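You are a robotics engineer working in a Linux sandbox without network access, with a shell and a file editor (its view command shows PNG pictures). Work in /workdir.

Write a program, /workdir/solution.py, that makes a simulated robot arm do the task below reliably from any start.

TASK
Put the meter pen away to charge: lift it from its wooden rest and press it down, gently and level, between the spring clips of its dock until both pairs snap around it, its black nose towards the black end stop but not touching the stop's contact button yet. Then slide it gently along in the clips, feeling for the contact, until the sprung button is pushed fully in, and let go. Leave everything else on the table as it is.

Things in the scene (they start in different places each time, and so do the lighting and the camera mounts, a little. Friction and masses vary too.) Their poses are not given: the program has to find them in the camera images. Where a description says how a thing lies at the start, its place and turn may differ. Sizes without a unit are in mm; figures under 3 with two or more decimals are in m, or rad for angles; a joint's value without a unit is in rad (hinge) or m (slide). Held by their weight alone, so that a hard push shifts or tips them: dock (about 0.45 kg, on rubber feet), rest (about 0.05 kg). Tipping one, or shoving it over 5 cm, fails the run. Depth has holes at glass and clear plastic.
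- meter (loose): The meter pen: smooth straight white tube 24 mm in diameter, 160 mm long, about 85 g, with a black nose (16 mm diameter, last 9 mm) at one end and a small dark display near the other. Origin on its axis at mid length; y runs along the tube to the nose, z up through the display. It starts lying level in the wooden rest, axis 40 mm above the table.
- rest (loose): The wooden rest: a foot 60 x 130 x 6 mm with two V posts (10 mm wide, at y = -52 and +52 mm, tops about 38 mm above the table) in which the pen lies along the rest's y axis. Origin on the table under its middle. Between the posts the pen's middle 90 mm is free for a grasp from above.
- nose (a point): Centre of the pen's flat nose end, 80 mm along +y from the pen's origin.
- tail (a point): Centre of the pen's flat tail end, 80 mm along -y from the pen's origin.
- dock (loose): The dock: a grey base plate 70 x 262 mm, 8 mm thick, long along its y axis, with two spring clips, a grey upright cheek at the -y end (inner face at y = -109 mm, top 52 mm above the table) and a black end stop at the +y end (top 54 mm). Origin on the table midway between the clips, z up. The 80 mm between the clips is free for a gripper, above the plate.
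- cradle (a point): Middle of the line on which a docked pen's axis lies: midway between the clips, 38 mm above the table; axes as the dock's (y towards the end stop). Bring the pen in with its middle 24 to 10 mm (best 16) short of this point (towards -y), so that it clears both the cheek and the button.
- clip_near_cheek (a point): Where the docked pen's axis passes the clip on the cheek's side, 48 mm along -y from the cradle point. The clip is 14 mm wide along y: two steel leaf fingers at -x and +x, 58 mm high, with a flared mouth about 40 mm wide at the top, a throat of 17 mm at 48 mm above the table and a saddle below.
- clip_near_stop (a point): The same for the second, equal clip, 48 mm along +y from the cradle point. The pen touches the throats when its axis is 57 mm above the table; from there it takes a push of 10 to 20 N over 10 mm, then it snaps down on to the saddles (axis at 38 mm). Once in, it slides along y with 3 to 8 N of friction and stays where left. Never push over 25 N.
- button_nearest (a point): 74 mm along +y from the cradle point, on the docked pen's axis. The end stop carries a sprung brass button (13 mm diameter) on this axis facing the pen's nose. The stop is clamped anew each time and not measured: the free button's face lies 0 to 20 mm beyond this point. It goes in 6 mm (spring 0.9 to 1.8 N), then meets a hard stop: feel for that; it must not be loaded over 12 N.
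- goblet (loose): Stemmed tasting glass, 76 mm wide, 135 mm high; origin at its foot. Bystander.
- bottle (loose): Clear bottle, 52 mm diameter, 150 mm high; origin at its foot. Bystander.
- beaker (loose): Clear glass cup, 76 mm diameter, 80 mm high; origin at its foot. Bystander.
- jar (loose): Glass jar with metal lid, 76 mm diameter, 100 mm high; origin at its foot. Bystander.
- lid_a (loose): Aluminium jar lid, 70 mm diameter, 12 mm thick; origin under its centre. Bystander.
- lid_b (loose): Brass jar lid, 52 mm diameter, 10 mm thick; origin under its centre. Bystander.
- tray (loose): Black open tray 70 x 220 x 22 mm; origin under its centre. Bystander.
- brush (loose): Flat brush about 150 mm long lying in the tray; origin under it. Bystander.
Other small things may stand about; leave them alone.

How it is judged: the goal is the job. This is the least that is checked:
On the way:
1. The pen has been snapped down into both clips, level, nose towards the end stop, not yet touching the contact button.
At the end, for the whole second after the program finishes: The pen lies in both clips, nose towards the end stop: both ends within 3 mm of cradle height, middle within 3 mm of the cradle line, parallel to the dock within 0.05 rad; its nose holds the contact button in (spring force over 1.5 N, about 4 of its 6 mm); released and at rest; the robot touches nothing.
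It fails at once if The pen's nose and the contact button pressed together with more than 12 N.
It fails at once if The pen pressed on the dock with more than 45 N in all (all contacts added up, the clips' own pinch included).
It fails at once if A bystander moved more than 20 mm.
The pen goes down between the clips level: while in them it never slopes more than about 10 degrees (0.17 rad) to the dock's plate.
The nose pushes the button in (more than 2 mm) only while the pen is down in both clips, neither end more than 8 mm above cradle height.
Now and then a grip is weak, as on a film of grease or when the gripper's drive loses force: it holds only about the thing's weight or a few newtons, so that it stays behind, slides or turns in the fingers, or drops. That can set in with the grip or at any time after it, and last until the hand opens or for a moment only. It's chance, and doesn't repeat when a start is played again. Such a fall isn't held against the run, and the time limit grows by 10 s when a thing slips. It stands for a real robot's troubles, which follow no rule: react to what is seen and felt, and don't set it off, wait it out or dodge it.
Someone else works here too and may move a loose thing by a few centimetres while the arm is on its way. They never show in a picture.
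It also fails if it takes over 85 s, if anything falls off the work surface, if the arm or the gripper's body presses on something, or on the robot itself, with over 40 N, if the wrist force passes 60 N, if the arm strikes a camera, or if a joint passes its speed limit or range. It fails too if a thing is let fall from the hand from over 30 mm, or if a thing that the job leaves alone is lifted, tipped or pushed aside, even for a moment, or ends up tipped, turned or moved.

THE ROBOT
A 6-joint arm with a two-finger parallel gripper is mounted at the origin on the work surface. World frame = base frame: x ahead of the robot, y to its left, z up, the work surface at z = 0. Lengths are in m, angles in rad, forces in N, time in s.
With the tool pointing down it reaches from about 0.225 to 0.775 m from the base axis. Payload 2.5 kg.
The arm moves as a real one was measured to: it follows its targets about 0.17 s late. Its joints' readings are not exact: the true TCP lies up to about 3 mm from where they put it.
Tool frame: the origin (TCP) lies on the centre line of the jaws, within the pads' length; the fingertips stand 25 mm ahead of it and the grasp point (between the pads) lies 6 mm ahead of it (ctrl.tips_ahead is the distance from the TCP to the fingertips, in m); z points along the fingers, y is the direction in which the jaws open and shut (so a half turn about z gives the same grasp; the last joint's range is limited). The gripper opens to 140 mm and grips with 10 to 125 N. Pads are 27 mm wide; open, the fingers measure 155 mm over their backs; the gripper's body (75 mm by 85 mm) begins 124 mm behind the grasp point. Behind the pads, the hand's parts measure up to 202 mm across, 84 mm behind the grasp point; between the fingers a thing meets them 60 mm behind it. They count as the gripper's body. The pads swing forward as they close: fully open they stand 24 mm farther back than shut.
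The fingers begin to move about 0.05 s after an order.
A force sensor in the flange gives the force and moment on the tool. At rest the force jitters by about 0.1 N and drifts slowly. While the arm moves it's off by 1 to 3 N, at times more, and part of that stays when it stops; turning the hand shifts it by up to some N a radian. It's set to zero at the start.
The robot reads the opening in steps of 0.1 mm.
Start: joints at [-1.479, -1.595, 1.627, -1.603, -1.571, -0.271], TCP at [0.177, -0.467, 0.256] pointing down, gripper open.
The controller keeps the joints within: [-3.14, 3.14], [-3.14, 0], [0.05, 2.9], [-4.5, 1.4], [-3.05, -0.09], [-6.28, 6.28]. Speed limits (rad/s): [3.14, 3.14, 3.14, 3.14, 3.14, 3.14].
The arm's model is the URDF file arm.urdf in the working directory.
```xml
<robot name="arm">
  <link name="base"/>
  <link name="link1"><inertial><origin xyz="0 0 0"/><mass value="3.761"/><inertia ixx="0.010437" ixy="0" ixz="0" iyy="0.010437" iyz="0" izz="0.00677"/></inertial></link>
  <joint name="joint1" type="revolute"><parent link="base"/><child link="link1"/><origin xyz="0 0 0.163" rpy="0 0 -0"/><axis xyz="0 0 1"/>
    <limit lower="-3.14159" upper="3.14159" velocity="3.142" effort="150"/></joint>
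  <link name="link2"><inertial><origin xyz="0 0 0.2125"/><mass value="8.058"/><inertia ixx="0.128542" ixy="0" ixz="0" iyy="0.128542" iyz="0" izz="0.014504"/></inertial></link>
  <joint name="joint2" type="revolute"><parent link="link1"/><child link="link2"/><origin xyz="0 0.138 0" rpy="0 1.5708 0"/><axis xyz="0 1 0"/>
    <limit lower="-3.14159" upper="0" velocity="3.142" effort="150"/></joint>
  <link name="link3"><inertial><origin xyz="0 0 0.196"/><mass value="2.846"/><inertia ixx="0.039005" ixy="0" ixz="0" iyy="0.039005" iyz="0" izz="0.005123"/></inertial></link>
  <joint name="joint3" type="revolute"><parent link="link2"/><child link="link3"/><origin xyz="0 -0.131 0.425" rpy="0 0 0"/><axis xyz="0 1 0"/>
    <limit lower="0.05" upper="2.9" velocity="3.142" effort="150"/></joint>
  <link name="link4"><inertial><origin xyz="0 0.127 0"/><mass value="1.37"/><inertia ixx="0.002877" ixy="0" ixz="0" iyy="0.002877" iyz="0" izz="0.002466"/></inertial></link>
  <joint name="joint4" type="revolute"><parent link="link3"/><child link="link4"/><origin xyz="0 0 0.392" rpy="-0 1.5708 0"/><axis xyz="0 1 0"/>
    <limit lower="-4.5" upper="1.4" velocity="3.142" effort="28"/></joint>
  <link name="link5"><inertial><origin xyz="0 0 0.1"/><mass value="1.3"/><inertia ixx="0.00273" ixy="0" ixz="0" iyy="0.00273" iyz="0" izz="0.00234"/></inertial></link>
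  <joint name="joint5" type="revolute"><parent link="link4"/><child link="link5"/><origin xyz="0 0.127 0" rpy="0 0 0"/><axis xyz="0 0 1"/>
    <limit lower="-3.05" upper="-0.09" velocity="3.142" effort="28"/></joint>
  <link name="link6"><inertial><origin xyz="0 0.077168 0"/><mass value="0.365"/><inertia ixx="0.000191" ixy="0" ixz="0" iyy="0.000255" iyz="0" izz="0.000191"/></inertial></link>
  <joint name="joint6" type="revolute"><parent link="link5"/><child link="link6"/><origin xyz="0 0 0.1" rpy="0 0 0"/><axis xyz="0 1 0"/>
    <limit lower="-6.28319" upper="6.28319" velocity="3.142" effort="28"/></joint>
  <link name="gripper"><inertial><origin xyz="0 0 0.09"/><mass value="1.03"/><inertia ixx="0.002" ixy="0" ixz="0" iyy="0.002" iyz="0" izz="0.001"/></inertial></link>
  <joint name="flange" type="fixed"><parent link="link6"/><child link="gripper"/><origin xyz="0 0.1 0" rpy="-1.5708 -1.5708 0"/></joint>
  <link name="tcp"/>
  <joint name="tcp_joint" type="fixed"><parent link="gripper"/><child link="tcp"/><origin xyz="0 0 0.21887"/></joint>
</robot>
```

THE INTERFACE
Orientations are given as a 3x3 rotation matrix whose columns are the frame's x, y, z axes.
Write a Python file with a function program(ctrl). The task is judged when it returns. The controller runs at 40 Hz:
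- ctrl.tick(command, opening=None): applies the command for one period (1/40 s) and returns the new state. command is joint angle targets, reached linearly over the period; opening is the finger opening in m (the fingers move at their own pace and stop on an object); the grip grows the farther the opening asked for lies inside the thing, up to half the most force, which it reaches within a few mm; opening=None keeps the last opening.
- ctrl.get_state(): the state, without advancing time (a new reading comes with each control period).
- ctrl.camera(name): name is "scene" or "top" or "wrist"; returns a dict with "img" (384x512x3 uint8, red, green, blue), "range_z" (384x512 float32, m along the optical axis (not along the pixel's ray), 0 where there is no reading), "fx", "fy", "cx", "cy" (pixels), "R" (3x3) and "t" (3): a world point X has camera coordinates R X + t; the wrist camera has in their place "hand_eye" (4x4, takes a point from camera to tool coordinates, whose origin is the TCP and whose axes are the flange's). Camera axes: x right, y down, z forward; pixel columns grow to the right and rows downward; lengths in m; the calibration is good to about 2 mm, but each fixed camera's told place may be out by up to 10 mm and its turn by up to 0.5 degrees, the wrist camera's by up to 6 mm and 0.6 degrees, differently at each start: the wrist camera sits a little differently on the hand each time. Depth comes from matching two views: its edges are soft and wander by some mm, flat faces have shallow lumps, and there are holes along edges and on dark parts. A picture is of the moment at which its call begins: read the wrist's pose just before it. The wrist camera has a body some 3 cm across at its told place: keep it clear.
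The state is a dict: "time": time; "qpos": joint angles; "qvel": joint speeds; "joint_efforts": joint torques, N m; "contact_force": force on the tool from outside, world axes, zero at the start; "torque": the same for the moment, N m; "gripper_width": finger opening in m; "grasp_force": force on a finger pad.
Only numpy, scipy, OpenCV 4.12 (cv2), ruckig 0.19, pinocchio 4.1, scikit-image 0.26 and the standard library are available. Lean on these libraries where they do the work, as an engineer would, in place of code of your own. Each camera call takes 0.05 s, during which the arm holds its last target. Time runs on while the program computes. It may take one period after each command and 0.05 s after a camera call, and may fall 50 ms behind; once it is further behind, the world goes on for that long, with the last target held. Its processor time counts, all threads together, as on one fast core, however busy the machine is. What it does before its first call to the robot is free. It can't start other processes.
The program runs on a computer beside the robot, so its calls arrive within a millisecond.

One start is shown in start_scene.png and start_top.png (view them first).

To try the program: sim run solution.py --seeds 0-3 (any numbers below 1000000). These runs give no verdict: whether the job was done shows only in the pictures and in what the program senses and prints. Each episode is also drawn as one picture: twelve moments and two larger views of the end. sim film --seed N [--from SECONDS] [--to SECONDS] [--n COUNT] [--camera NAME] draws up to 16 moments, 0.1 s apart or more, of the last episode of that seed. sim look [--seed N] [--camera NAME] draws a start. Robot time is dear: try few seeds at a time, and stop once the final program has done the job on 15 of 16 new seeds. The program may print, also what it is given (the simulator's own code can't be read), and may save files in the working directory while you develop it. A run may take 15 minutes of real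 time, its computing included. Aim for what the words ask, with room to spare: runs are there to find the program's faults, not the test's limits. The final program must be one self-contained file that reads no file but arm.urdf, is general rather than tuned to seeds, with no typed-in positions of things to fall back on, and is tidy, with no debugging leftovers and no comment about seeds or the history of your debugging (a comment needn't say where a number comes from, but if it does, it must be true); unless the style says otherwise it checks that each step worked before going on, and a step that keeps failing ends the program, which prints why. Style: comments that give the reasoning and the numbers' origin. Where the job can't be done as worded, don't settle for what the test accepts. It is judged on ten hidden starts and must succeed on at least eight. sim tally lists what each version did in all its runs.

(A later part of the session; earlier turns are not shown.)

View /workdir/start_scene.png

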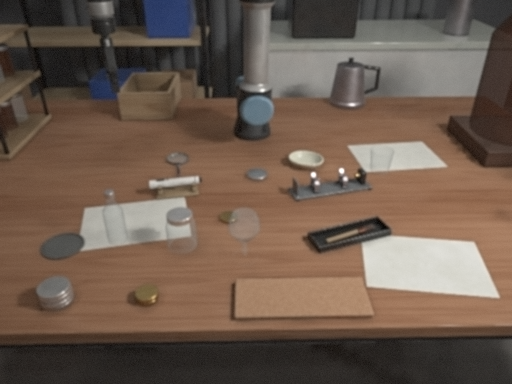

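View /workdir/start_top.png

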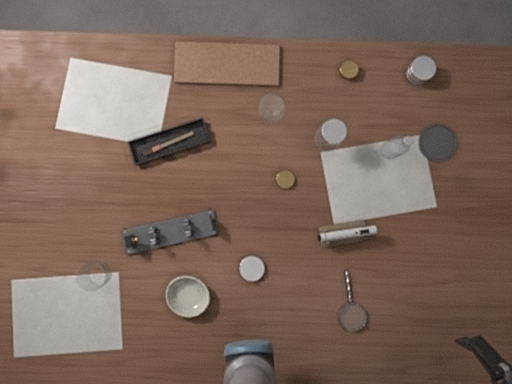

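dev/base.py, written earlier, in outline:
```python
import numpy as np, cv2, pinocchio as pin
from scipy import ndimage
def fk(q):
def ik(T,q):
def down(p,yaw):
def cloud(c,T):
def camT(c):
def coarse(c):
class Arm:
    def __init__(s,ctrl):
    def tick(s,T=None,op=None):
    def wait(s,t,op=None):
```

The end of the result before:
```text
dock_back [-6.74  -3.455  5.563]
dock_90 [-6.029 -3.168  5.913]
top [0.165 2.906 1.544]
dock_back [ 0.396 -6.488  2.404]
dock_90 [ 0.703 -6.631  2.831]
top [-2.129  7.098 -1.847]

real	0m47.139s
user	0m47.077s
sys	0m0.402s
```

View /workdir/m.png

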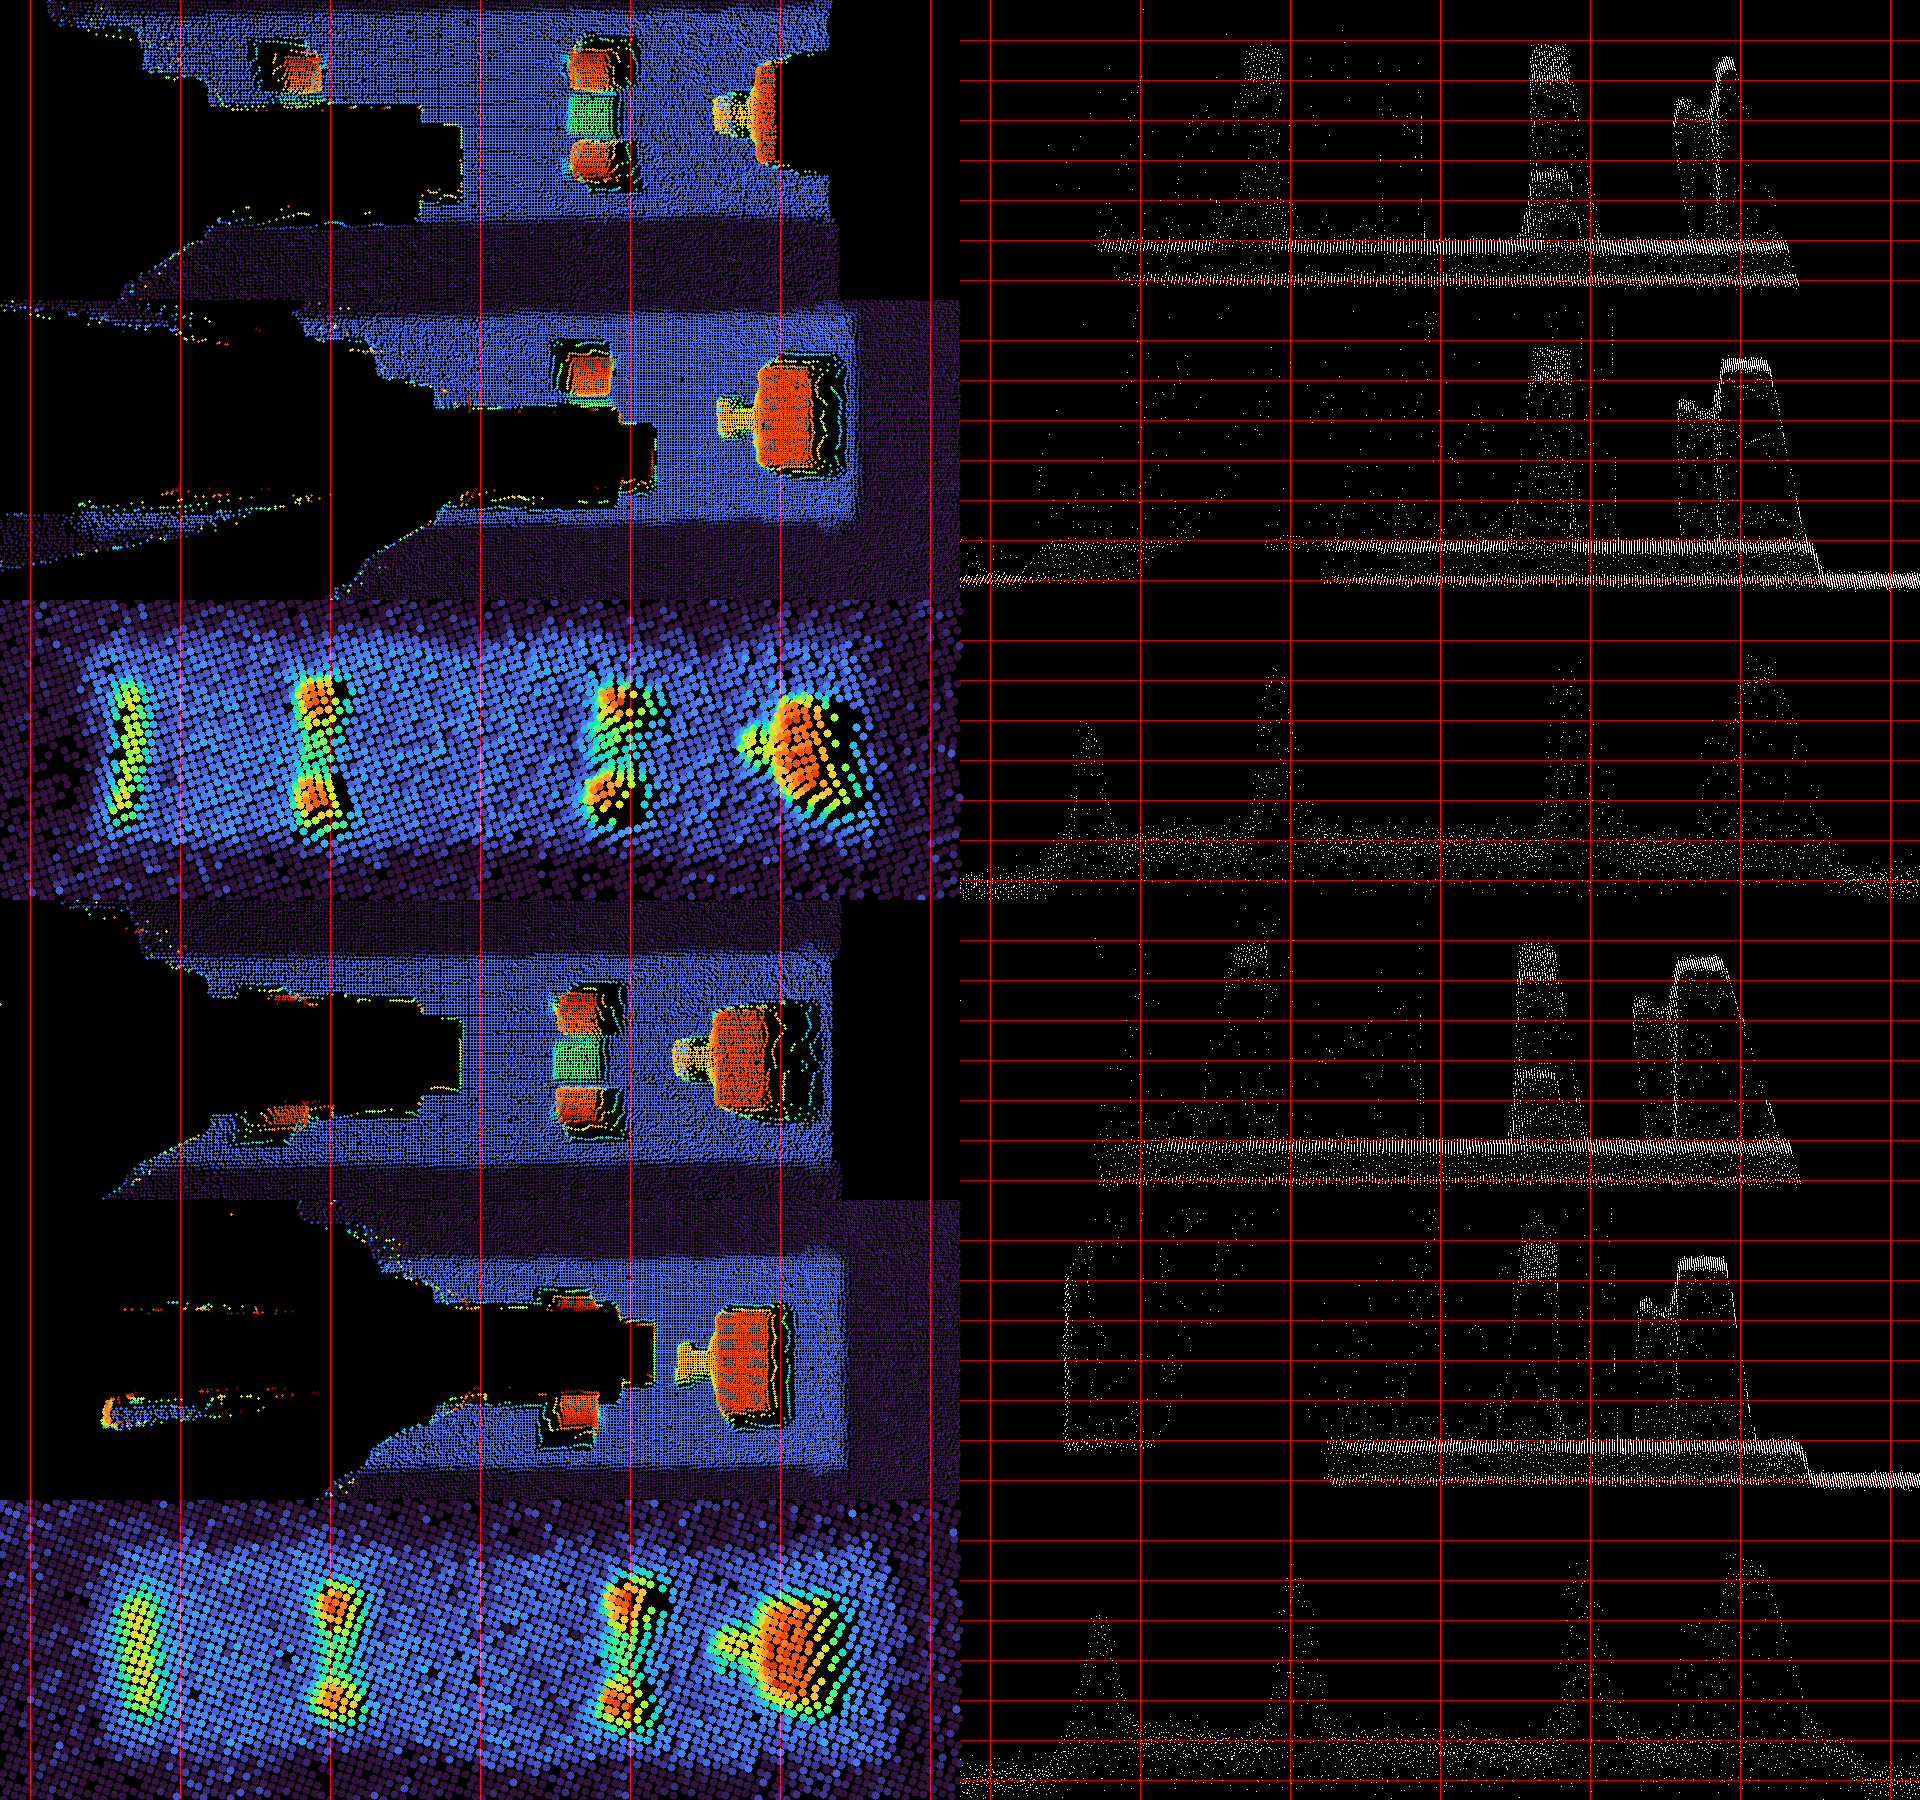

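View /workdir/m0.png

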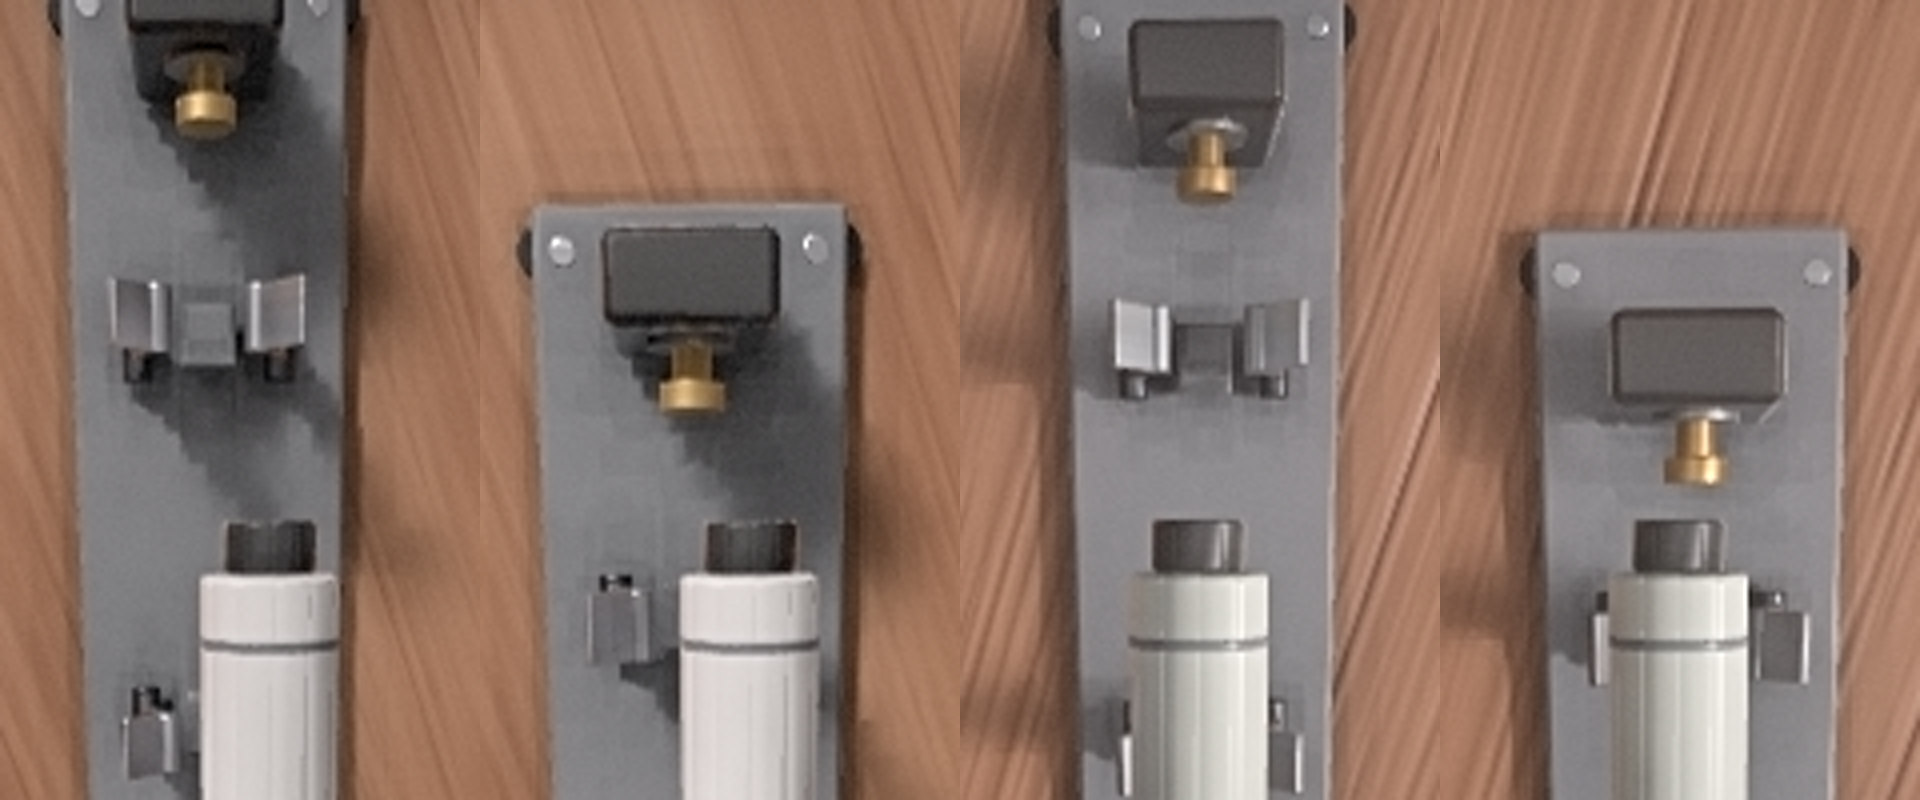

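```bash
cd /workdir; cat > solution.py <<'E'
"""Put the meter pen into its charging dock.

The top camera only says roughly where to go. All fine positions come from the wrist camera, which
sees the held pen and the dock in the same picture, so that the errors of its mount and of the
arm's joint readings cancel. The saddles and the button's hard stop are found by force.

The job is a loop of "look where the pen is, grip it, take it as far as it will go". A pen that
slips or drops is thus simply found and gripped again, from whatever state it is in.

Units are m, rad, N and s. Sizes are from the task's description unless marked as measured.
"""
from dataclasses import dataclass

import cv2
import numpy as np
import pinocchio as pin
from ruckig import InputParameter, Ruckig, Trajectory
from scipy import ndimage
from scipy.optimize import least_squares
from scipy.spatial.transform import Rotation
from scipy.special import expit
from skimage.measure import LineModelND, ransac

DT = 1 / 40
UP = np.array([0.0, 0.0, 1.0])

# Pen
PEN_RADIUS = 0.012
PEN_HALF = 0.080
SHOULDER = 0.071          # from the middle to where the white tube ends and the 9 mm nose begins

# Dock, in its own frame
PLATE_HALF_WIDTH = 0.035
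PLATE_TOP = 0.008
PLATE_ENDS = (-0.125, 0.137)   # 262 mm long; where the origin lies on it was measured in pictures
CLIP_Y = 0.048
SEAT_Z = 0.038            # pen axis on the saddles
THROAT_Z = 0.057          # pen axis on first touching the throats
ENTRY_Y = -0.015          # pen middle on the way in: allowed are -24 to -10 mm
BUTTON_TRAVEL = 0.006
BUTTON_PROUD = 0.014      # free button's face ahead of the end stop, measured in pictures

# Hand
PAD_HALF = 0.0135
GRASP_AHEAD = 0.006       # grasp point ahead of the TCP
OPEN = 0.050              # 13 mm spare on each side of the pen, yet narrow beside the glassware
SHUT = 0.012              # far enough inside the pen for the full grip
EMPTY = 0.017             # the gripped pen reads about 21 mm (measured), an empty hand reads SHUT
HAND_Y_MAX = 0.0255       # clips begin 41 mm from the cradle point: less half a pad, less 2 mm
GRIP_OFFSET = 0.003       # towards the nose: nearer to midway between the clips when pressing, and
                          # the longest slide (35 mm) still ends within HAND_Y_MAX

# Heights of the TCP
TRAVEL_Z = 0.200          # fingertips 25 mm above the tallest bystander
LOOK_Z = 0.120            # the whole pen shows between the fingers
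HOVER_Z = 0.082           # of the pen's axis: its underside is 12 mm above the clips


class Failure(Exception):
    """The job cannot go on."""


class Retry(Exception):
    """A step went wrong in a way that gripping the pen afresh can mend."""


def wrap(angle):
    return (angle + np.pi) % (2 * np.pi) - np.pi


def heading(yaw):
    return np.array([np.cos(yaw), np.sin(yaw), 0.0])


def tool_rotation(yaw, pitch):
    """Tool pointing down, its x axis (the camera's side) along `yaw` and dipping by `pitch`."""
    return Rotation.from_euler("ZYX", [yaw, pitch, np.pi]).as_matrix()


@dataclass
class Pen:
    centre: np.ndarray
    axis: np.ndarray      # unit vector towards the nose

    @property
    def yaw(self):
        return np.arctan2(self.axis[1], self.axis[0])

    @property
    def pitch(self):
        return -np.arcsin(self.axis[2])

    @property
    def nose(self):
        return self.centre + PEN_HALF * self.axis

    @property
    def ends(self):
        return np.array([self.centre - PEN_HALF * self.axis, self.nose])

    def seen_from(self, frame):
        """The same pen in the coordinates of a 4x4 frame."""
        return Pen((self.centre - frame[:3, 3]) @ frame[:3, :3], self.axis @ frame[:3, :3])

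    def gap_to(self, other):
        """The larger of the distances between the two pens' like ends."""
        return np.linalg.norm(self.ends - other.ends, axis=1).max()


@dataclass
class Dock:
    x: float
    y: float
    yaw: float            # of the direction towards the end stop
    stop_y: float = np.nan   # the end stop's front face, in the dock's frame

    @property
    def axes(self):
        along = heading(self.yaw)
        return np.column_stack([np.cross(along, UP), along, UP])

    def local(self, points):
        return (points - [self.x, self.y, 0.0]) @ self.axes

    def world(self, x, y, z):
        return self.axes @ [x, y, z] + [self.x, self.y, 0.0]


# ---------------------------------------------------------------------------------------------
# Motion and touch

class Arm:
    """Cartesian control of a pose (x, y, z, yaw, pitch), and a force reading that can be zeroed."""

    def __init__(self, ctrl):
        self.ctrl = ctrl
        self.model = pin.buildModelFromUrdf("arm.urdf")
        self.data = self.model.createData()
        self.tcp = self.model.getFrameId("tcp")
        self.state = ctrl.get_state()
        self.q = np.array(self.state["qpos"])
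        frame = self.frame()
        self.pose = np.array([*frame[:3, 3], np.arctan2(frame[1, 0], frame[0, 0]), 0.0])
        self.opening = None
        self.zero = np.zeros(3)
        self.recent = [np.array(self.state["contact_force"])]

    def frame(self):
        """The tool's frame by the latest joint readings."""
        pin.framesForwardKinematics(self.model, self.data, np.array(self.state["qpos"]))
        return self.data.oMf[self.tcp].homogeneous.copy()

    def position(self):
        return self.frame()[:3, 3]

    def solve(self, pose):
        """Joint angles for a pose: Newton steps from the last target keep the arm's posture."""
        goal = pin.SE3(tool_rotation(*pose[3:]), np.array(pose[:3]))
        q = self.q.copy()
        for _ in range(30):
            jacobian = pin.computeFrameJacobian(self.model, self.data, q, self.tcp, pin.LOCAL)
            pin.framesForwardKinematics(self.model, self.data, q)
            error = pin.log6(self.data.oMf[self.tcp].actInv(goal)).vector
            if np.abs(error).max() < 1e-6:
                if np.all((q > self.model.lowerPositionLimit) & (q < self.model.upperPositionLimit)):
                    return q
                break
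            q += np.linalg.lstsq(jacobian, error, rcond=1e-4)[0]
        raise Failure(f"the pose {np.round(pose, 3)} is out of reach")

    def tick(self, pose=None):
        if pose is not None:
            self.q = self.solve(pose)
            self.pose = np.array(pose)
        self.state = self.ctrl.tick(self.q, self.opening)
        self.recent = self.recent[-7:] + [np.array(self.state["contact_force"])]

    def step(self, velocity):
        """One period at a linear velocity."""
        self.tick(self.pose + np.append(velocity, [0.0, 0.0]) * DT)

    def wait(self, seconds):
        for _ in range(round(seconds / DT)):
            self.tick()

    def settle(self):
        """The arm follows 0.17 s late; twice that brings it to rest."""
        self.wait(0.35)

    def tare(self):
        """Zero the force, at rest and touching nothing: turning the hand shifts it by over 10 N."""
        self.wait(8 * DT)
        self.zero = np.mean(self.recent, axis=0)

    def force(self, periods=2):
        return np.mean(self.recent[-periods:], axis=0) - self.zero

    def move(self, position, yaw=None, pitch=None, speed=0.25, watch=None):
        """Move in a straight line and come to rest; `watch` is called after every period."""
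        start = self.pose.copy()
        goal = np.array([*position, start[3] if yaw is None else yaw,
                         start[4] if pitch is None else pitch])
        change = goal - start
        # Ruckig times the path's fraction; 1.5 rad/s is half of the joints' speed limit.
        rate = 1 / max(np.linalg.norm(change[:3]) / speed, np.abs(change[3:]).max() / 1.5, 0.05)
        request = InputParameter(1)
        request.current_position, request.target_position = [0.0], [1.0]
        request.max_velocity = [rate]
        request.max_acceleration = [4 * rate]
        request.max_jerk = [30 * rate]
        timing = Trajectory(1)
        Ruckig(1).calculate(request, timing)
        for t in np.arange(DT, timing.duration + DT, DT):
            self.tick(start + change * timing.at_time(min(t, timing.duration))[0][0])
            if watch:
                watch()
        self.settle()

    def rise_to(self, z, **options):
        if z > self.pose[2] + 0.001:
            self.move([*self.pose[:2], z], **options)

    def stay(self):
        """Take the target back to where the arm is, so that its lag does not push on further."""
        self.tick([*self.position(), *self.pose[3:]])

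    def set_opening(self, opening, rate=0.06):
        """Move the fingers gently, so that they neither knock the pen nor flick it on opening."""
        width = self.state["gripper_width"]
        for self.opening in np.linspace(width, opening, 2 + int(abs(opening - width) / rate / DT)):
            self.tick()
        self.wait(0.2)

    def holds_something(self):
        return self.state["gripper_width"] > EMPTY


# ---------------------------------------------------------------------------------------------
# Vision

def back_project(shot):
    """Camera coordinates of every pixel."""
    rows, cols = np.indices(shot["range_z"].shape)
    rays = np.stack([(cols - shot["cx"]) / shot["fx"], (rows - shot["cy"]) / shot["fy"],
                     np.ones(rows.shape)], axis=-1)
    return rays * shot["range_z"][..., None]


def transform(frame, points):
    return points @ frame[:3, :3].T + frame[:3, 3]


def calibrated_hand_eye(shot):
    """Correct the wrist camera's told place with the wide-open finger pads, which it sees.

    Their inner faces lie evenly about the tool's axis and their near edges half a pad ahead of it.
    """
    hand_eye = np.array(shot["hand_eye"])
    points = transform(hand_eye, back_project(shot)[shot["range_z"] > 0])
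    x, y, z = points.T
    band = (z > -0.045) & (z < -0.015) & (np.abs(x) < 0.03)   # clear of the tips and the linkage
    pads = [points[band & (np.abs(y - side * 0.070) < 0.015)] for side in (-1, 1)]
    if min(map(len, pads)) < 100:
        raise Failure("the wrist camera does not see the finger pads")
    hand_eye[0, 3] -= np.mean([np.percentile(pad[:, 0], 97) for pad in pads]) - PAD_HALF
    hand_eye[1, 3] -= np.mean([np.median(pad[:, 1]) for pad in pads])
    return hand_eye


class View:
    """A picture with the world position of each pixel, levelled so that the table is at z = 0.

    Levelling removes the camera's errors of tilt and height. It turns the points about `pivot`,
    the place where the calibration is best.
    """

    def __init__(self, shot, camera, pivot):
        self.shot = shot
        self.valid = shot["range_z"] > 0
        self.rgb = shot["img"].astype(np.float32)
        self.grey = self.rgb.mean(axis=2)
        in_camera = back_project(shot)

        sample = transform(camera, in_camera[::4, ::4][self.valid[::4, ::4]]) - pivot
        sample = sample[(np.abs(sample[:, 2] + pivot[2]) < 0.03)
                        & (np.hypot(sample[:, 0], sample[:, 1]) < 0.45)]
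        if len(sample) < 500:
            raise Failure("a camera does not see the table")
        design = np.column_stack([sample[:, :2], np.ones(len(sample))])
        plane = np.array([0.0, 0.0, np.median(sample[:, 2])])
        for band in (0.008, 0.005, 0.003, 0.003):
            near = np.abs(design @ plane - sample[:, 2]) < band
            plane = np.linalg.lstsq(design[near], sample[near, 2], rcond=None)[0]
        level = np.eye(4)
        level[:3, :3] = Rotation.from_rotvec([-plane[1], plane[0], 0.0]).as_matrix()
        level[:3, 3] = [pivot[0], pivot[1], -plane[2]] - level[:3, :3] @ pivot

        self.camera = level @ camera
        self.points = transform(self.camera, in_camera)
        self.height = self.points[..., 2]
        table = self.valid & (np.abs(self.height) < 0.003)
        self.table_brightness = np.median(self.rgb[table][::16].max(axis=1))

    def grey_at(self, points):
        x, y, z = transform(np.linalg.inv(self.camera), points).T
        pixels = [y / z * self.shot["fy"] + self.shot["cy"], x / z * self.shot["fx"] + self.shot["cx"]]
        return ndimage.map_coordinates(self.grey, pixels, order=1, mode="nearest")

    def white(self, top):
        """Pixels that may be the pen: bright, colourless, above the lids (12 mm), below `top`."""
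        low, high = self.rgb.min(axis=2), self.rgb.max(axis=2)
        return (self.valid & (low > 0.75 * self.table_brightness) & (low > 0.78 * high)
                & (self.height > 0.015) & (self.height < top))


def along_and_off(points, origin, axis):
    """Each point's coordinate along a line, and its distance from it."""
    along = (points - origin) @ axis
    return along, np.linalg.norm(points - origin - np.outer(along, axis), axis=1)


def white_streaks(view, white, shortest):
    """Yield (middle, direction, length) of each long, thin white thing, the largest first."""
    labels, _ = ndimage.label(ndimage.binary_dilation(white, iterations=2))
    sizes = np.bincount(labels[white], minlength=1)
    for label in np.argsort(-sizes)[:12]:
        if sizes[label] < 100:
            break
        points = view.points[white & (labels == label)]
        points = points[::len(points) // 400 + 1]
        _, inliers = ransac(points, LineModelND, 2, PEN_RADIUS, max_trials=25, rng=0)
        if inliers is None or inliers.mean() < 0.55:
            continue
        middle = points[inliers].mean(axis=0)
        direction = np.linalg.svd(points[inliers] - middle, full_matrices=False)[2][0]
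        first, last = np.percentile((points[inliers] - middle) @ direction, [0.5, 99.5])
        if shortest < last - first < 2.3 * PEN_HALF:
            yield middle + direction * (first + last) / 2, direction, last - first


def sight_pen(view):
    """The pen's rough pose in the top view, or None. Which end is the nose is left open."""
    x, y = view.points[..., 0], view.points[..., 1]
    in_reach = (np.hypot(x, y) > 0.2) & (np.hypot(x, y) < 0.8)
    streaks = list(white_streaks(view, view.white(top=0.085) & in_reach, shortest=0.115))
    if not streaks:
        return None
    middle, direction, _ = min(streaks, key=lambda s: abs(s[2] - (PEN_HALF + SHOULDER)))
    return Pen(middle - 0.7 * PEN_RADIUS * UP, direction)


def fit_tube(points, origin, axis):
    """Refine a line into the axis of a tube of the pen's radius through the points near it."""
    for reach in (0.020, 0.0145):
        along, off = along_and_off(points, origin, axis)
        near = points[(off < reach) & (np.abs(along) < 0.15)]
        if len(near) < 150:
            return None
        near = near[::len(near) // 600 + 1]
        across = np.linalg.svd(axis[None])[2][1:]

        def line(p):
            direction = axis + p[2:] @ across
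            return origin + p[:2] @ across, direction / np.linalg.norm(direction)

        fit = least_squares(lambda p: along_and_off(near, *line(p))[1] - PEN_RADIUS, np.zeros(4),
                            loss="cauchy", f_scale=0.001, x_scale=[1, 1, 15, 15], max_nfev=25)
        origin, axis = line(fit.x)
    return (origin, axis) if np.median(np.abs(fit.fun)) < 0.001 else None


def find_shoulder(view, white, origin, axis):
    """Where along `axis` the white tube gives way to the nose, or None if that is not its end."""
    along, off = along_and_off(view.points[white], origin, axis)
    on_tube = (np.abs(off - PEN_RADIUS) < 0.002) & (np.abs(along) < 0.15)
    end = np.percentile(along[on_tube], 99.7)
    tube_grey = np.median(view.grey[white][on_tube & (along > end - 0.03)])

    # The nose is dark, and solid where the tail has only air.
    dark = view.valid & (view.grey < 0.65 * tube_grey) & (view.height > PLATE_TOP + 0.003)
    along, off = along_and_off(view.points[dark], origin, axis)
    if np.sum((along > end) & (along < end + 0.010) & (off < 0.0095)) < 12:
        return None

    # Colour edges are sharper than depth edges: take the steepest fall in brightness along the
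    # side that faces the camera.
    facing = view.camera[:3, 3] - origin
    facing -= axis * (facing @ axis)
    facing /= np.linalg.norm(facing)
    steps = end + np.arange(-0.005, 0.005, 0.0002)
    ridge = origin + PEN_RADIUS * facing + np.outer(steps, axis)
    profile = np.mean([view.grey_at(ridge + side * np.cross(facing, axis))
                       for side in np.linspace(-0.003, 0.003, 5)], axis=0)
    return steps[np.argmin(ndimage.gaussian_filter1d(profile, 3, order=1, mode="nearest"))]


def measure_pen(view, top):
    """The pen's pose in a wrist view, or None. Its nose half is enough, as when it is held."""
    white = view.white(top)
    inner = view.points[ndimage.binary_erosion(white, iterations=1)]   # depth is soft at edges
    for middle, direction, _ in white_streaks(view, white, shortest=0.045):
        tube = fit_tube(inner, middle - 0.8 * PEN_RADIUS * UP, direction)
        if tube is None:
            continue
        origin, axis = tube
        # Try first the end on the camera's side of the hand, which is up in the picture.
        axis = axis * np.sign(-axis @ view.camera[:3, 1])
        for to_nose in (axis, -axis):
            shoulder = find_shoulder(view, white, origin, to_nose)
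            if shoulder is not None:
                return Pen(origin + (shoulder - SHOULDER) * to_nose, to_nose)
    return None


def below_hand(view):
    """Pixels no higher than the dock (58 mm), without the soft fringe around taller things."""
    return view.valid & ~ndimage.binary_dilation(view.valid & (view.height > 0.064), iterations=3)


def dock_template(yaw, cell):
    """Weights for two maps: "off the table" (the plate, not its rim) and "upright" (its fittings)."""
    ticks = np.arange(-54, 55) * cell
    u, v = np.meshgrid(ticks, ticks, indexing="ij")
    x, y = np.abs(u * np.sin(yaw) - v * np.cos(yaw)), u * np.cos(yaw) + v * np.sin(yaw)
    outside = np.maximum.reduce([x - PLATE_HALF_WIDTH, PLATE_ENDS[0] - y, y - PLATE_ENDS[1]])
    plate, rim = outside < 0, (outside > 0) & (outside < 0.012)
    fittings = (x < 0.018) & ((np.abs(np.abs(y) - CLIP_Y) < 0.006) | (np.abs(np.abs(y) - 0.110) < 0.005))
    bare = plate & (x > 0.014) & ((np.abs(y) < 0.034) | (np.abs(np.abs(y) - 0.075) < 0.012))
    layers = [plate / plate.sum() - rim / rim.sum(), fittings / fittings.sum() - bare / bare.sum()]
    return (np.dstack(layers) / 4).astype(np.float32)


def match_dock(view, centre, reach, yaws):
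    """Best fit of the dock's outline within `reach` of `centre`; a score of 1 is perfect."""
    cell = 0.003
    size = 2 * (round(reach / cell) + 54) + 1
    corner = np.asarray(centre) - cell * size / 2
    points = view.points[below_hand(view)]
    index = np.floor((points[:, :2] - corner) / cell).astype(int)
    inside = np.all((index >= 0) & (index < size), axis=1)
    flat, height = index[inside] @ [size, 1], points[inside, 2]

    def spread(weights):
        total = np.bincount(flat, weights, size * size).reshape(size, size)
        return ndimage.gaussian_filter(total, 0.6)

    seen = spread(np.ones(len(flat))) + 0.02   # unseen cells count neither for nor against
    maps = np.dstack([spread(np.sign(height - level)) / seen for level in (PLATE_TOP / 2, 0.022)])
    best = (-np.inf, None)
    for yaw in yaws:
        scores = cv2.matchTemplate(maps.astype(np.float32), dock_template(yaw, cell), cv2.TM_CCORR)
        peak = np.unravel_index(scores.argmax(), scores.shape)
        if scores[peak] > best[0]:
            best = (scores[peak], Dock(*(corner + (np.array(peak) + 54.5) * cell), yaw))
    return best


def sight_dock(view):
    """The dock's rough pose in the top view, or None."""
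    score, dock = match_dock(view, [0.4, 0.0], 0.55, np.radians(np.arange(0, 180, 5)))
    if score < 0.55:
        return None
    # The outline is nearly symmetric, but the end stop is black and the cheek grey.
    x, y, z = dock.local(view.points[view.valid]).T
    upright = (np.abs(x) < 0.02) & (z > 0.028) & (z < 0.064)
    ends = [view.grey[view.valid][upright & (np.abs(y - side * 0.11) < 0.025)] for side in (1, -1)]
    if min(map(len, ends)) < 5:
        return None
    if np.median(ends[0]) > np.median(ends[1]):
        dock.yaw -= np.pi
    return dock


def fit_dock(view, guess):
    """Refine the dock's pose on its plate's edges in a wrist view; None if they do not agree."""
    points = view.points[below_hand(view)]
    low = points[points[:, 2] < PLATE_TOP + 0.004]
    low = low[np.abs(guess.local(low)[:, 0]) < 0.06]

    def inside(pose, p):
        x, y, _ = Dock(*pose).local(p).T
        return np.minimum(PLATE_HALF_WIDTH - np.abs(x), PLATE_ENDS[1] - y)

    pose = np.array([guess.x, guess.y, guess.yaw])
    for softness in (0.003, 0.001):
        y = Dock(*pose).local(low)[:, 1]
        edge = low[(np.abs(inside(pose, low)) < 4 * softness) & (y > -0.1)]
        if len(edge) < 500:
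            return None
        edge = edge[::len(edge) // 3000 + 1]
        fit = least_squares(lambda p: PLATE_TOP * expit(inside(p, edge) / softness) - edge[:, 2],
                            pose, loss="soft_l1", f_scale=0.001, x_scale=[1, 1, 10], max_nfev=20)
        pose = fit.x
    dock = Dock(*pose)

    # Both sides and the far end must have been seen, and each must agree with the fit.
    x, y, _ = dock.local(edge).T
    for part in ((x < -0.03) & (y < 0.11), (x > 0.03) & (y < 0.11), (np.abs(x) < 0.03) & (y > 0.13)):
        if part.sum() < 25 or np.median(np.abs(fit.fun[part])) > 0.0015:
            return None

    x, y, z = dock.local(points).T
    stop = (np.abs(x) < 0.014) & (y > 0.083) & (y < PLATE_ENDS[1]) & (np.abs(z - 0.054) < 0.003)
    if stop.sum() < 50:
        return None
    dock.stop_y = np.percentile(y[stop], 2)
    return dock


def measure_dock(view, guess):
    """The dock's pose in a wrist view, or None. It is searched for if it is not where it was."""
    dock = fit_dock(view, guess)
    if dock is None:
        yaws = guess.yaw + np.radians(np.arange(-30, 31, 3))
        dock = fit_dock(view, match_dock(view, [guess.x, guess.y], 0.08, yaws)[1])
    return dock


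def tall_things(view):
    """Points of everything that stands higher than the dock, from the top view.

    Glass gives no depth, so a hole counts as filled along its rays up to the bottle's 150 mm.
    """
    eye = view.camera[:3, 3]
    rows, cols = np.nonzero(ndimage.binary_opening(~view.valid, iterations=3))
    shot = view.shot
    rays = np.column_stack([(cols - shot["cx"]) / shot["fx"], (rows - shot["cy"]) / shot["fy"],
                            np.ones(len(rows))]) @ view.camera[:3, :3].T
    glass = [eye + rays * ((z - eye[2]) / rays[:, 2:]) for z in (0.08, 0.15)]
    solid = ndimage.binary_opening(view.valid & (view.height > 0.064) & (view.height < 0.17))
    return np.vstack(glass + [view.points[solid]])

#JOB
E
cat > dev/t.py <<'E'
import sys;sys.path.insert(0,'.')
from solution import *
import pickle,time
sys.path.insert(0,'dev')
from base import camT,fk
np.set_printoptions(precision=4,suppress=True,linewidth=200)
for s in range(4):
    d=pickle.load(open(f'data/s{s}.pkl','rb'));t=time.time()
    v=View(d['top'],camT(d['top']),np.array([.5,0,0]));t1=time.time();p=sight_pen(v);t2=time.time()
    print(p,sight_dock(v),match_dock(v, [0.4, 0.0], 0.55, np.radians(np.arange(0, 180, 5)))[0],v.table_brightness,t1-t,t2-t1,time.time()-t2,len(tall_things(v)))
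for s in range(2):
    d=pickle.load(open(f'data/c{s}.pkl','rb'));HE=calibrated_hand_eye(d['start']) if 0 else d['start']['HE']
    g=sight_dock(View(d['top'],camT(d['top']),np.array([.5,0,0])))
    for n in ['pen_hi','pen_lo','pen_over','pen_at','grip','lifted','dock_hi','dock_lo','dock_90','dock_back']:
        c=d[n];t=time.time();v=View(c,c['T']@HE,c['T'][:3,3]);t1=time.time();p=measure_pen(v,c['T'][2,3]+.06);t2=time.time()
        print(n,p,p and p.seen_from(c['T']),v.table_brightness,round(t1-t,3),round(t2-t1,3))
        if 'dock' in n:
            k=measure_dock(v,g);print('     ',k,time.time()-t2)
            if k:
                x,y,z=k.local(v.points[below_hand(v)]).T
                m=(z>.047)&(abs(y-.048)<.012)&(abs(x)<.025); m2=(z>.05)&(y>.08)&(y<.14)&(abs(x)<.025)
                b=(z>.039)&(z<.047)&(abs(x)<.004)&(y>.07)&(y<.11)
                if m.sum():print('      clip',np.percentile(x[m],[1,99]),np.mean(y[m]),'stop',x[m2].mean(),'btn',np.percentile(y[b],2))
E
python3 dev/t.py
```

```text
None Dock(x=np.float64(0.619), y=np.float64(0.09599999999999997), yaw=np.float64(1.2217304763960306), stop_y=nan) 0.7755535 122.0 0.10908818244934082 0.08512353897094727 2.705960273742676 5508
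Pen(centre=array([ 0.5468, -0.261 ,  0.0401]), axis=array([-0.2313,  0.9724,  0.0306])) Dock(x=np.float64(0.44800000000000006), y=np.float64(0.138), yaw=np.float64(1.9198621771937625), stop_y=nan) 0.75857306 120.0 0.07136416435241699 0.07803583145141602 3.1468093395233154 5159
Pen(centre=array([ 0.4243, -0.3717,  0.0407]), axis=array([-0.298 , -0.9543, -0.0204])) Dock(x=np.float64(0.508), y=np.float64(0.258), yaw=np.float64(1.3089969389957472), stop_y=nan) 0.749781 123.0 0.04448819160461426 0.06229805946350098 2.6420719623565674 4061
Pen(centre=array([ 0.4638, -0.2506,  0.0399]), axis=array([-0.106 , -0.9944,  0.0021])) Dock(x=np.float64(0.544), y=np.float64(0.09899999999999998), yaw=np.float64(1.6580627893946132), stop_y=nan) 0.6914955 115.0 0.03644824028015137 0.07530999183654785 3.011855363845825 5327
pen_hi Pen(centre=array([ 0.4675, -0.1247,  0.0391]), axis=array([0.1761, 0.9844, 0.0009])) Pen(centre=array([ 0.0377, -0.0059,  0.1809]), axis=array([ 0.9997, -0.0261, -0.0009])) 144.0 0.045 0.09
pen_lo Pen(centre=array([ 0.4675, -0.1248,  0.0391]), axis=array([0.1765, 0.9843, 0.0003])) Pen(centre=array([ 0.0275, -0.0059,  0.081 ]), axis=array([ 0.9997, -0.0256, -0.0003])) 150.0 0.051 0.099
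pen_over Pen(centre=array([ 0.4684, -0.1246,  0.0391]), axis=array([0.1762, 0.9844, 0.0013])) Pen(centre=array([-0.0067,  0.0013,  0.0609]), axis=array([ 1.    , -0.0005, -0.0014])) 157.0 0.05 0.07
pen_at Pen(centre=array([ 0.4685, -0.1247,  0.0392]), axis=array([0.1771, 0.9842, 0.001 ])) Pen(centre=array([-0.0068,  0.0014,  0.0079]), axis=array([ 1.    ,  0.0005, -0.001 ])) 159.0 0.045 0.081
grip Pen(centre=array([ 0.4667, -0.1246,  0.0391]), axis=array([ 0.177 ,  0.9842, -0.0016])) Pen(centre=array([-0.007 , -0.0005,  0.0081]), axis=array([1.    , 0.0004, 0.0014])) 160.0 0.067 0.12
lifted Pen(centre=array([ 0.4667, -0.1243,  0.1113]), axis=array([0.1745, 0.9847, 0.0007])) Pen(centre=array([-0.0068, -0.0003,  0.0085]), axis=array([ 1.    , -0.0022, -0.0006])) 156.0 0.063 0.11
dock_hi Pen(centre=array([0.6103, 0.0641, 0.1704]), axis=array([ 0.325 ,  0.9457, -0.003 ])) Pen(centre=array([-0.007 , -0.0004,  0.0095]), axis=array([ 1.    , -0.0011,  0.003 ])) 160.0 0.061 0.127
      Dock(x=np.float64(0.609916862552753), y=np.float64(0.09191077850801259), yaw=np.float64(1.2490246613790519), stop_y=np.float64(0.10452985212147661)) 0.10354185104370117
      clip [-0.0197 -0.0102] 0.04867122578730359 stop 3.7753768961603556e-06 btn 0.09032739023938308
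dock_lo Pen(centre=array([0.6102, 0.0643, 0.1007]), axis=array([ 0.3266,  0.9451, -0.0033])) Pen(centre=array([-0.0069, -0.0006,  0.0092]), axis=array([1.    , 0.0006, 0.0032])) 161.0 0.044 0.107
      Dock(x=np.float64(0.6102026956350253), y=np.float64(0.09225439238808969), yaw=np.float64(1.2504573737172398), stop_y=np.float64(0.10440673951944325)) 0.12276363372802734
      clip [-0.0212 -0.0092] 0.0478928235856021 stop -0.00021019995403911634 btn 0.09001097290956787
dock_90 Pen(centre=array([0.6152, 0.0784, 0.0807]), axis=array([ 0.3229,  0.9464, -0.0009])) Pen(centre=array([-0.0068, -0.0004,  0.0092]), axis=array([ 1.    , -0.0034,  0.0008])) 163.0 0.035 0.091
      Dock(x=np.float64(0.6103988355026202), y=np.float64(0.09210594001912109), yaw=np.float64(1.2509693679294103), stop_y=np.float64(0.10455112480038498)) 0.13200664520263672
      clip [-0.0217 -0.0088] 0.047982921980499395 stop -0.00019864261140576853 btn 0.09010441651199017
dock_back Pen(centre=array([0.594 , 0.0171, 0.1207]), axis=array([ 0.3271,  0.945 , -0.0019])) Pen(centre=array([-0.0068, -0.0005,  0.0092]), axis=array([1.    , 0.001 , 0.0018])) 156.0 0.034 0.106
      None 0.41205859184265137
pen_hi Pen(centre=array([ 0.5558, -0.2675,  0.0393]), axis=array([-0.2291,  0.9734, -0.002 ])) Pen(centre=array([0.0284, 0.0058, 0.1807]), axis=array([1.    , 0.0093, 0.002 ])) 140.0 0.058 0.104
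pen_lo Pen(centre=array([ 0.5558, -0.2674,  0.0394]), axis=array([-0.2272,  0.9739,  0.0018])) Pen(centre=array([0.0185, 0.0058, 0.0807]), axis=array([ 0.9999,  0.0115, -0.0018])) 139.0 0.053 0.09
pen_over Pen(centre=array([ 0.5562, -0.2675,  0.0394]), axis=array([-0.2262,  0.9741,  0.0009])) Pen(centre=array([-0.0072,  0.0007,  0.0606]), axis=array([ 1.    ,  0.0003, -0.0009])) 145.0 0.048 0.107
pen_at Pen(centre=array([ 0.5563, -0.2676,  0.0395]), axis=array([-0.2267,  0.974 , -0.0006])) Pen(centre=array([-0.0074,  0.0006,  0.0076]), axis=array([ 1.    , -0.0002,  0.0006])) 147.0 0.067 0.11
grip Pen(centre=array([ 0.5556, -0.2679,  0.0395]), axis=array([-0.2265,  0.974 , -0.0017])) Pen(centre=array([-0.0074, -0.0002,  0.0078]), axis=array([ 1.    , -0.0001,  0.0013])) 148.0 0.071 0.115
lifted Pen(centre=array([ 0.5553, -0.2678,  0.1121]), axis=array([-0.2265,  0.974 , -0.0017])) Pen(centre=array([-0.0074, -0.0002,  0.0078]), axis=array([ 1.    , -0.    ,  0.0019])) 149.0 0.063 0.122
dock_hi Pen(centre=array([0.4582, 0.1014, 0.1729]), axis=array([-0.3174,  0.9483, -0.0016])) Pen(centre=array([-0.0076, -0.0003,  0.007 ]), axis=array([1.    , 0.001 , 0.0017])) 157.0 0.065 0.142
      Dock(x=np.float64(0.4552080551661695), y=np.float64(0.12456391855954814), yaw=np.float64(1.902212228203315), stop_y=np.float64(0.09424864740667009)) 0.18747305870056152
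      clip [-0.0207  0.0227] 0.049168854538173185 stop 4.697485264724109e-05 btn 0.08076513576916183
dock_lo Pen(centre=array([0.4583, 0.1016, 0.103 ]), axis=array([-0.319 ,  0.9477, -0.0025])) Pen(centre=array([-0.0075, -0.0002,  0.007 ]), axis=array([ 1.    , -0.0007,  0.0026])) 162.0 0.062 0.093
      Dock(x=np.float64(0.45542126843361863), y=np.float64(0.12498156218032384), yaw=np.float64(1.9032642383981826), stop_y=np.float64(0.09399429359036109)) 0.14186549186706543
      clip [-0.0212  0.0211] 0.04865116085163016 stop 5.178321539443632e-05 btn 0.08025996291427001
dock_90 Pen(centre=array([0.4535, 0.1157, 0.0829]), axis=array([-0.319 ,  0.9478, -0.0002])) Pen(centre=array([-0.0076, -0.0002,  0.007 ]), axis=array([ 1.    , -0.0007,  0.0003])) 164.0 0.04 0.109
      Dock(x=np.float64(0.45574864164922274), y=np.float64(0.1251414304694727), yaw=np.float64(1.9024171823695013), stop_y=np.float64(0.0942311791145259)) 0.10603880882263184
      clip [-0.022   0.0217] 0.04762619612489562 stop -0.00022467533720118077 btn 0.0807355431305541
dock_back Pen(centre=array([0.4741, 0.0543, 0.1229]), axis=array([-0.3186,  0.9479, -0.0025])) Pen(centre=array([-0.0075, -0.0003,  0.007 ]), axis=array([ 1.    , -0.0003,  0.0026])) 162.0 0.041 0.114
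      None 0.377657413482666
```

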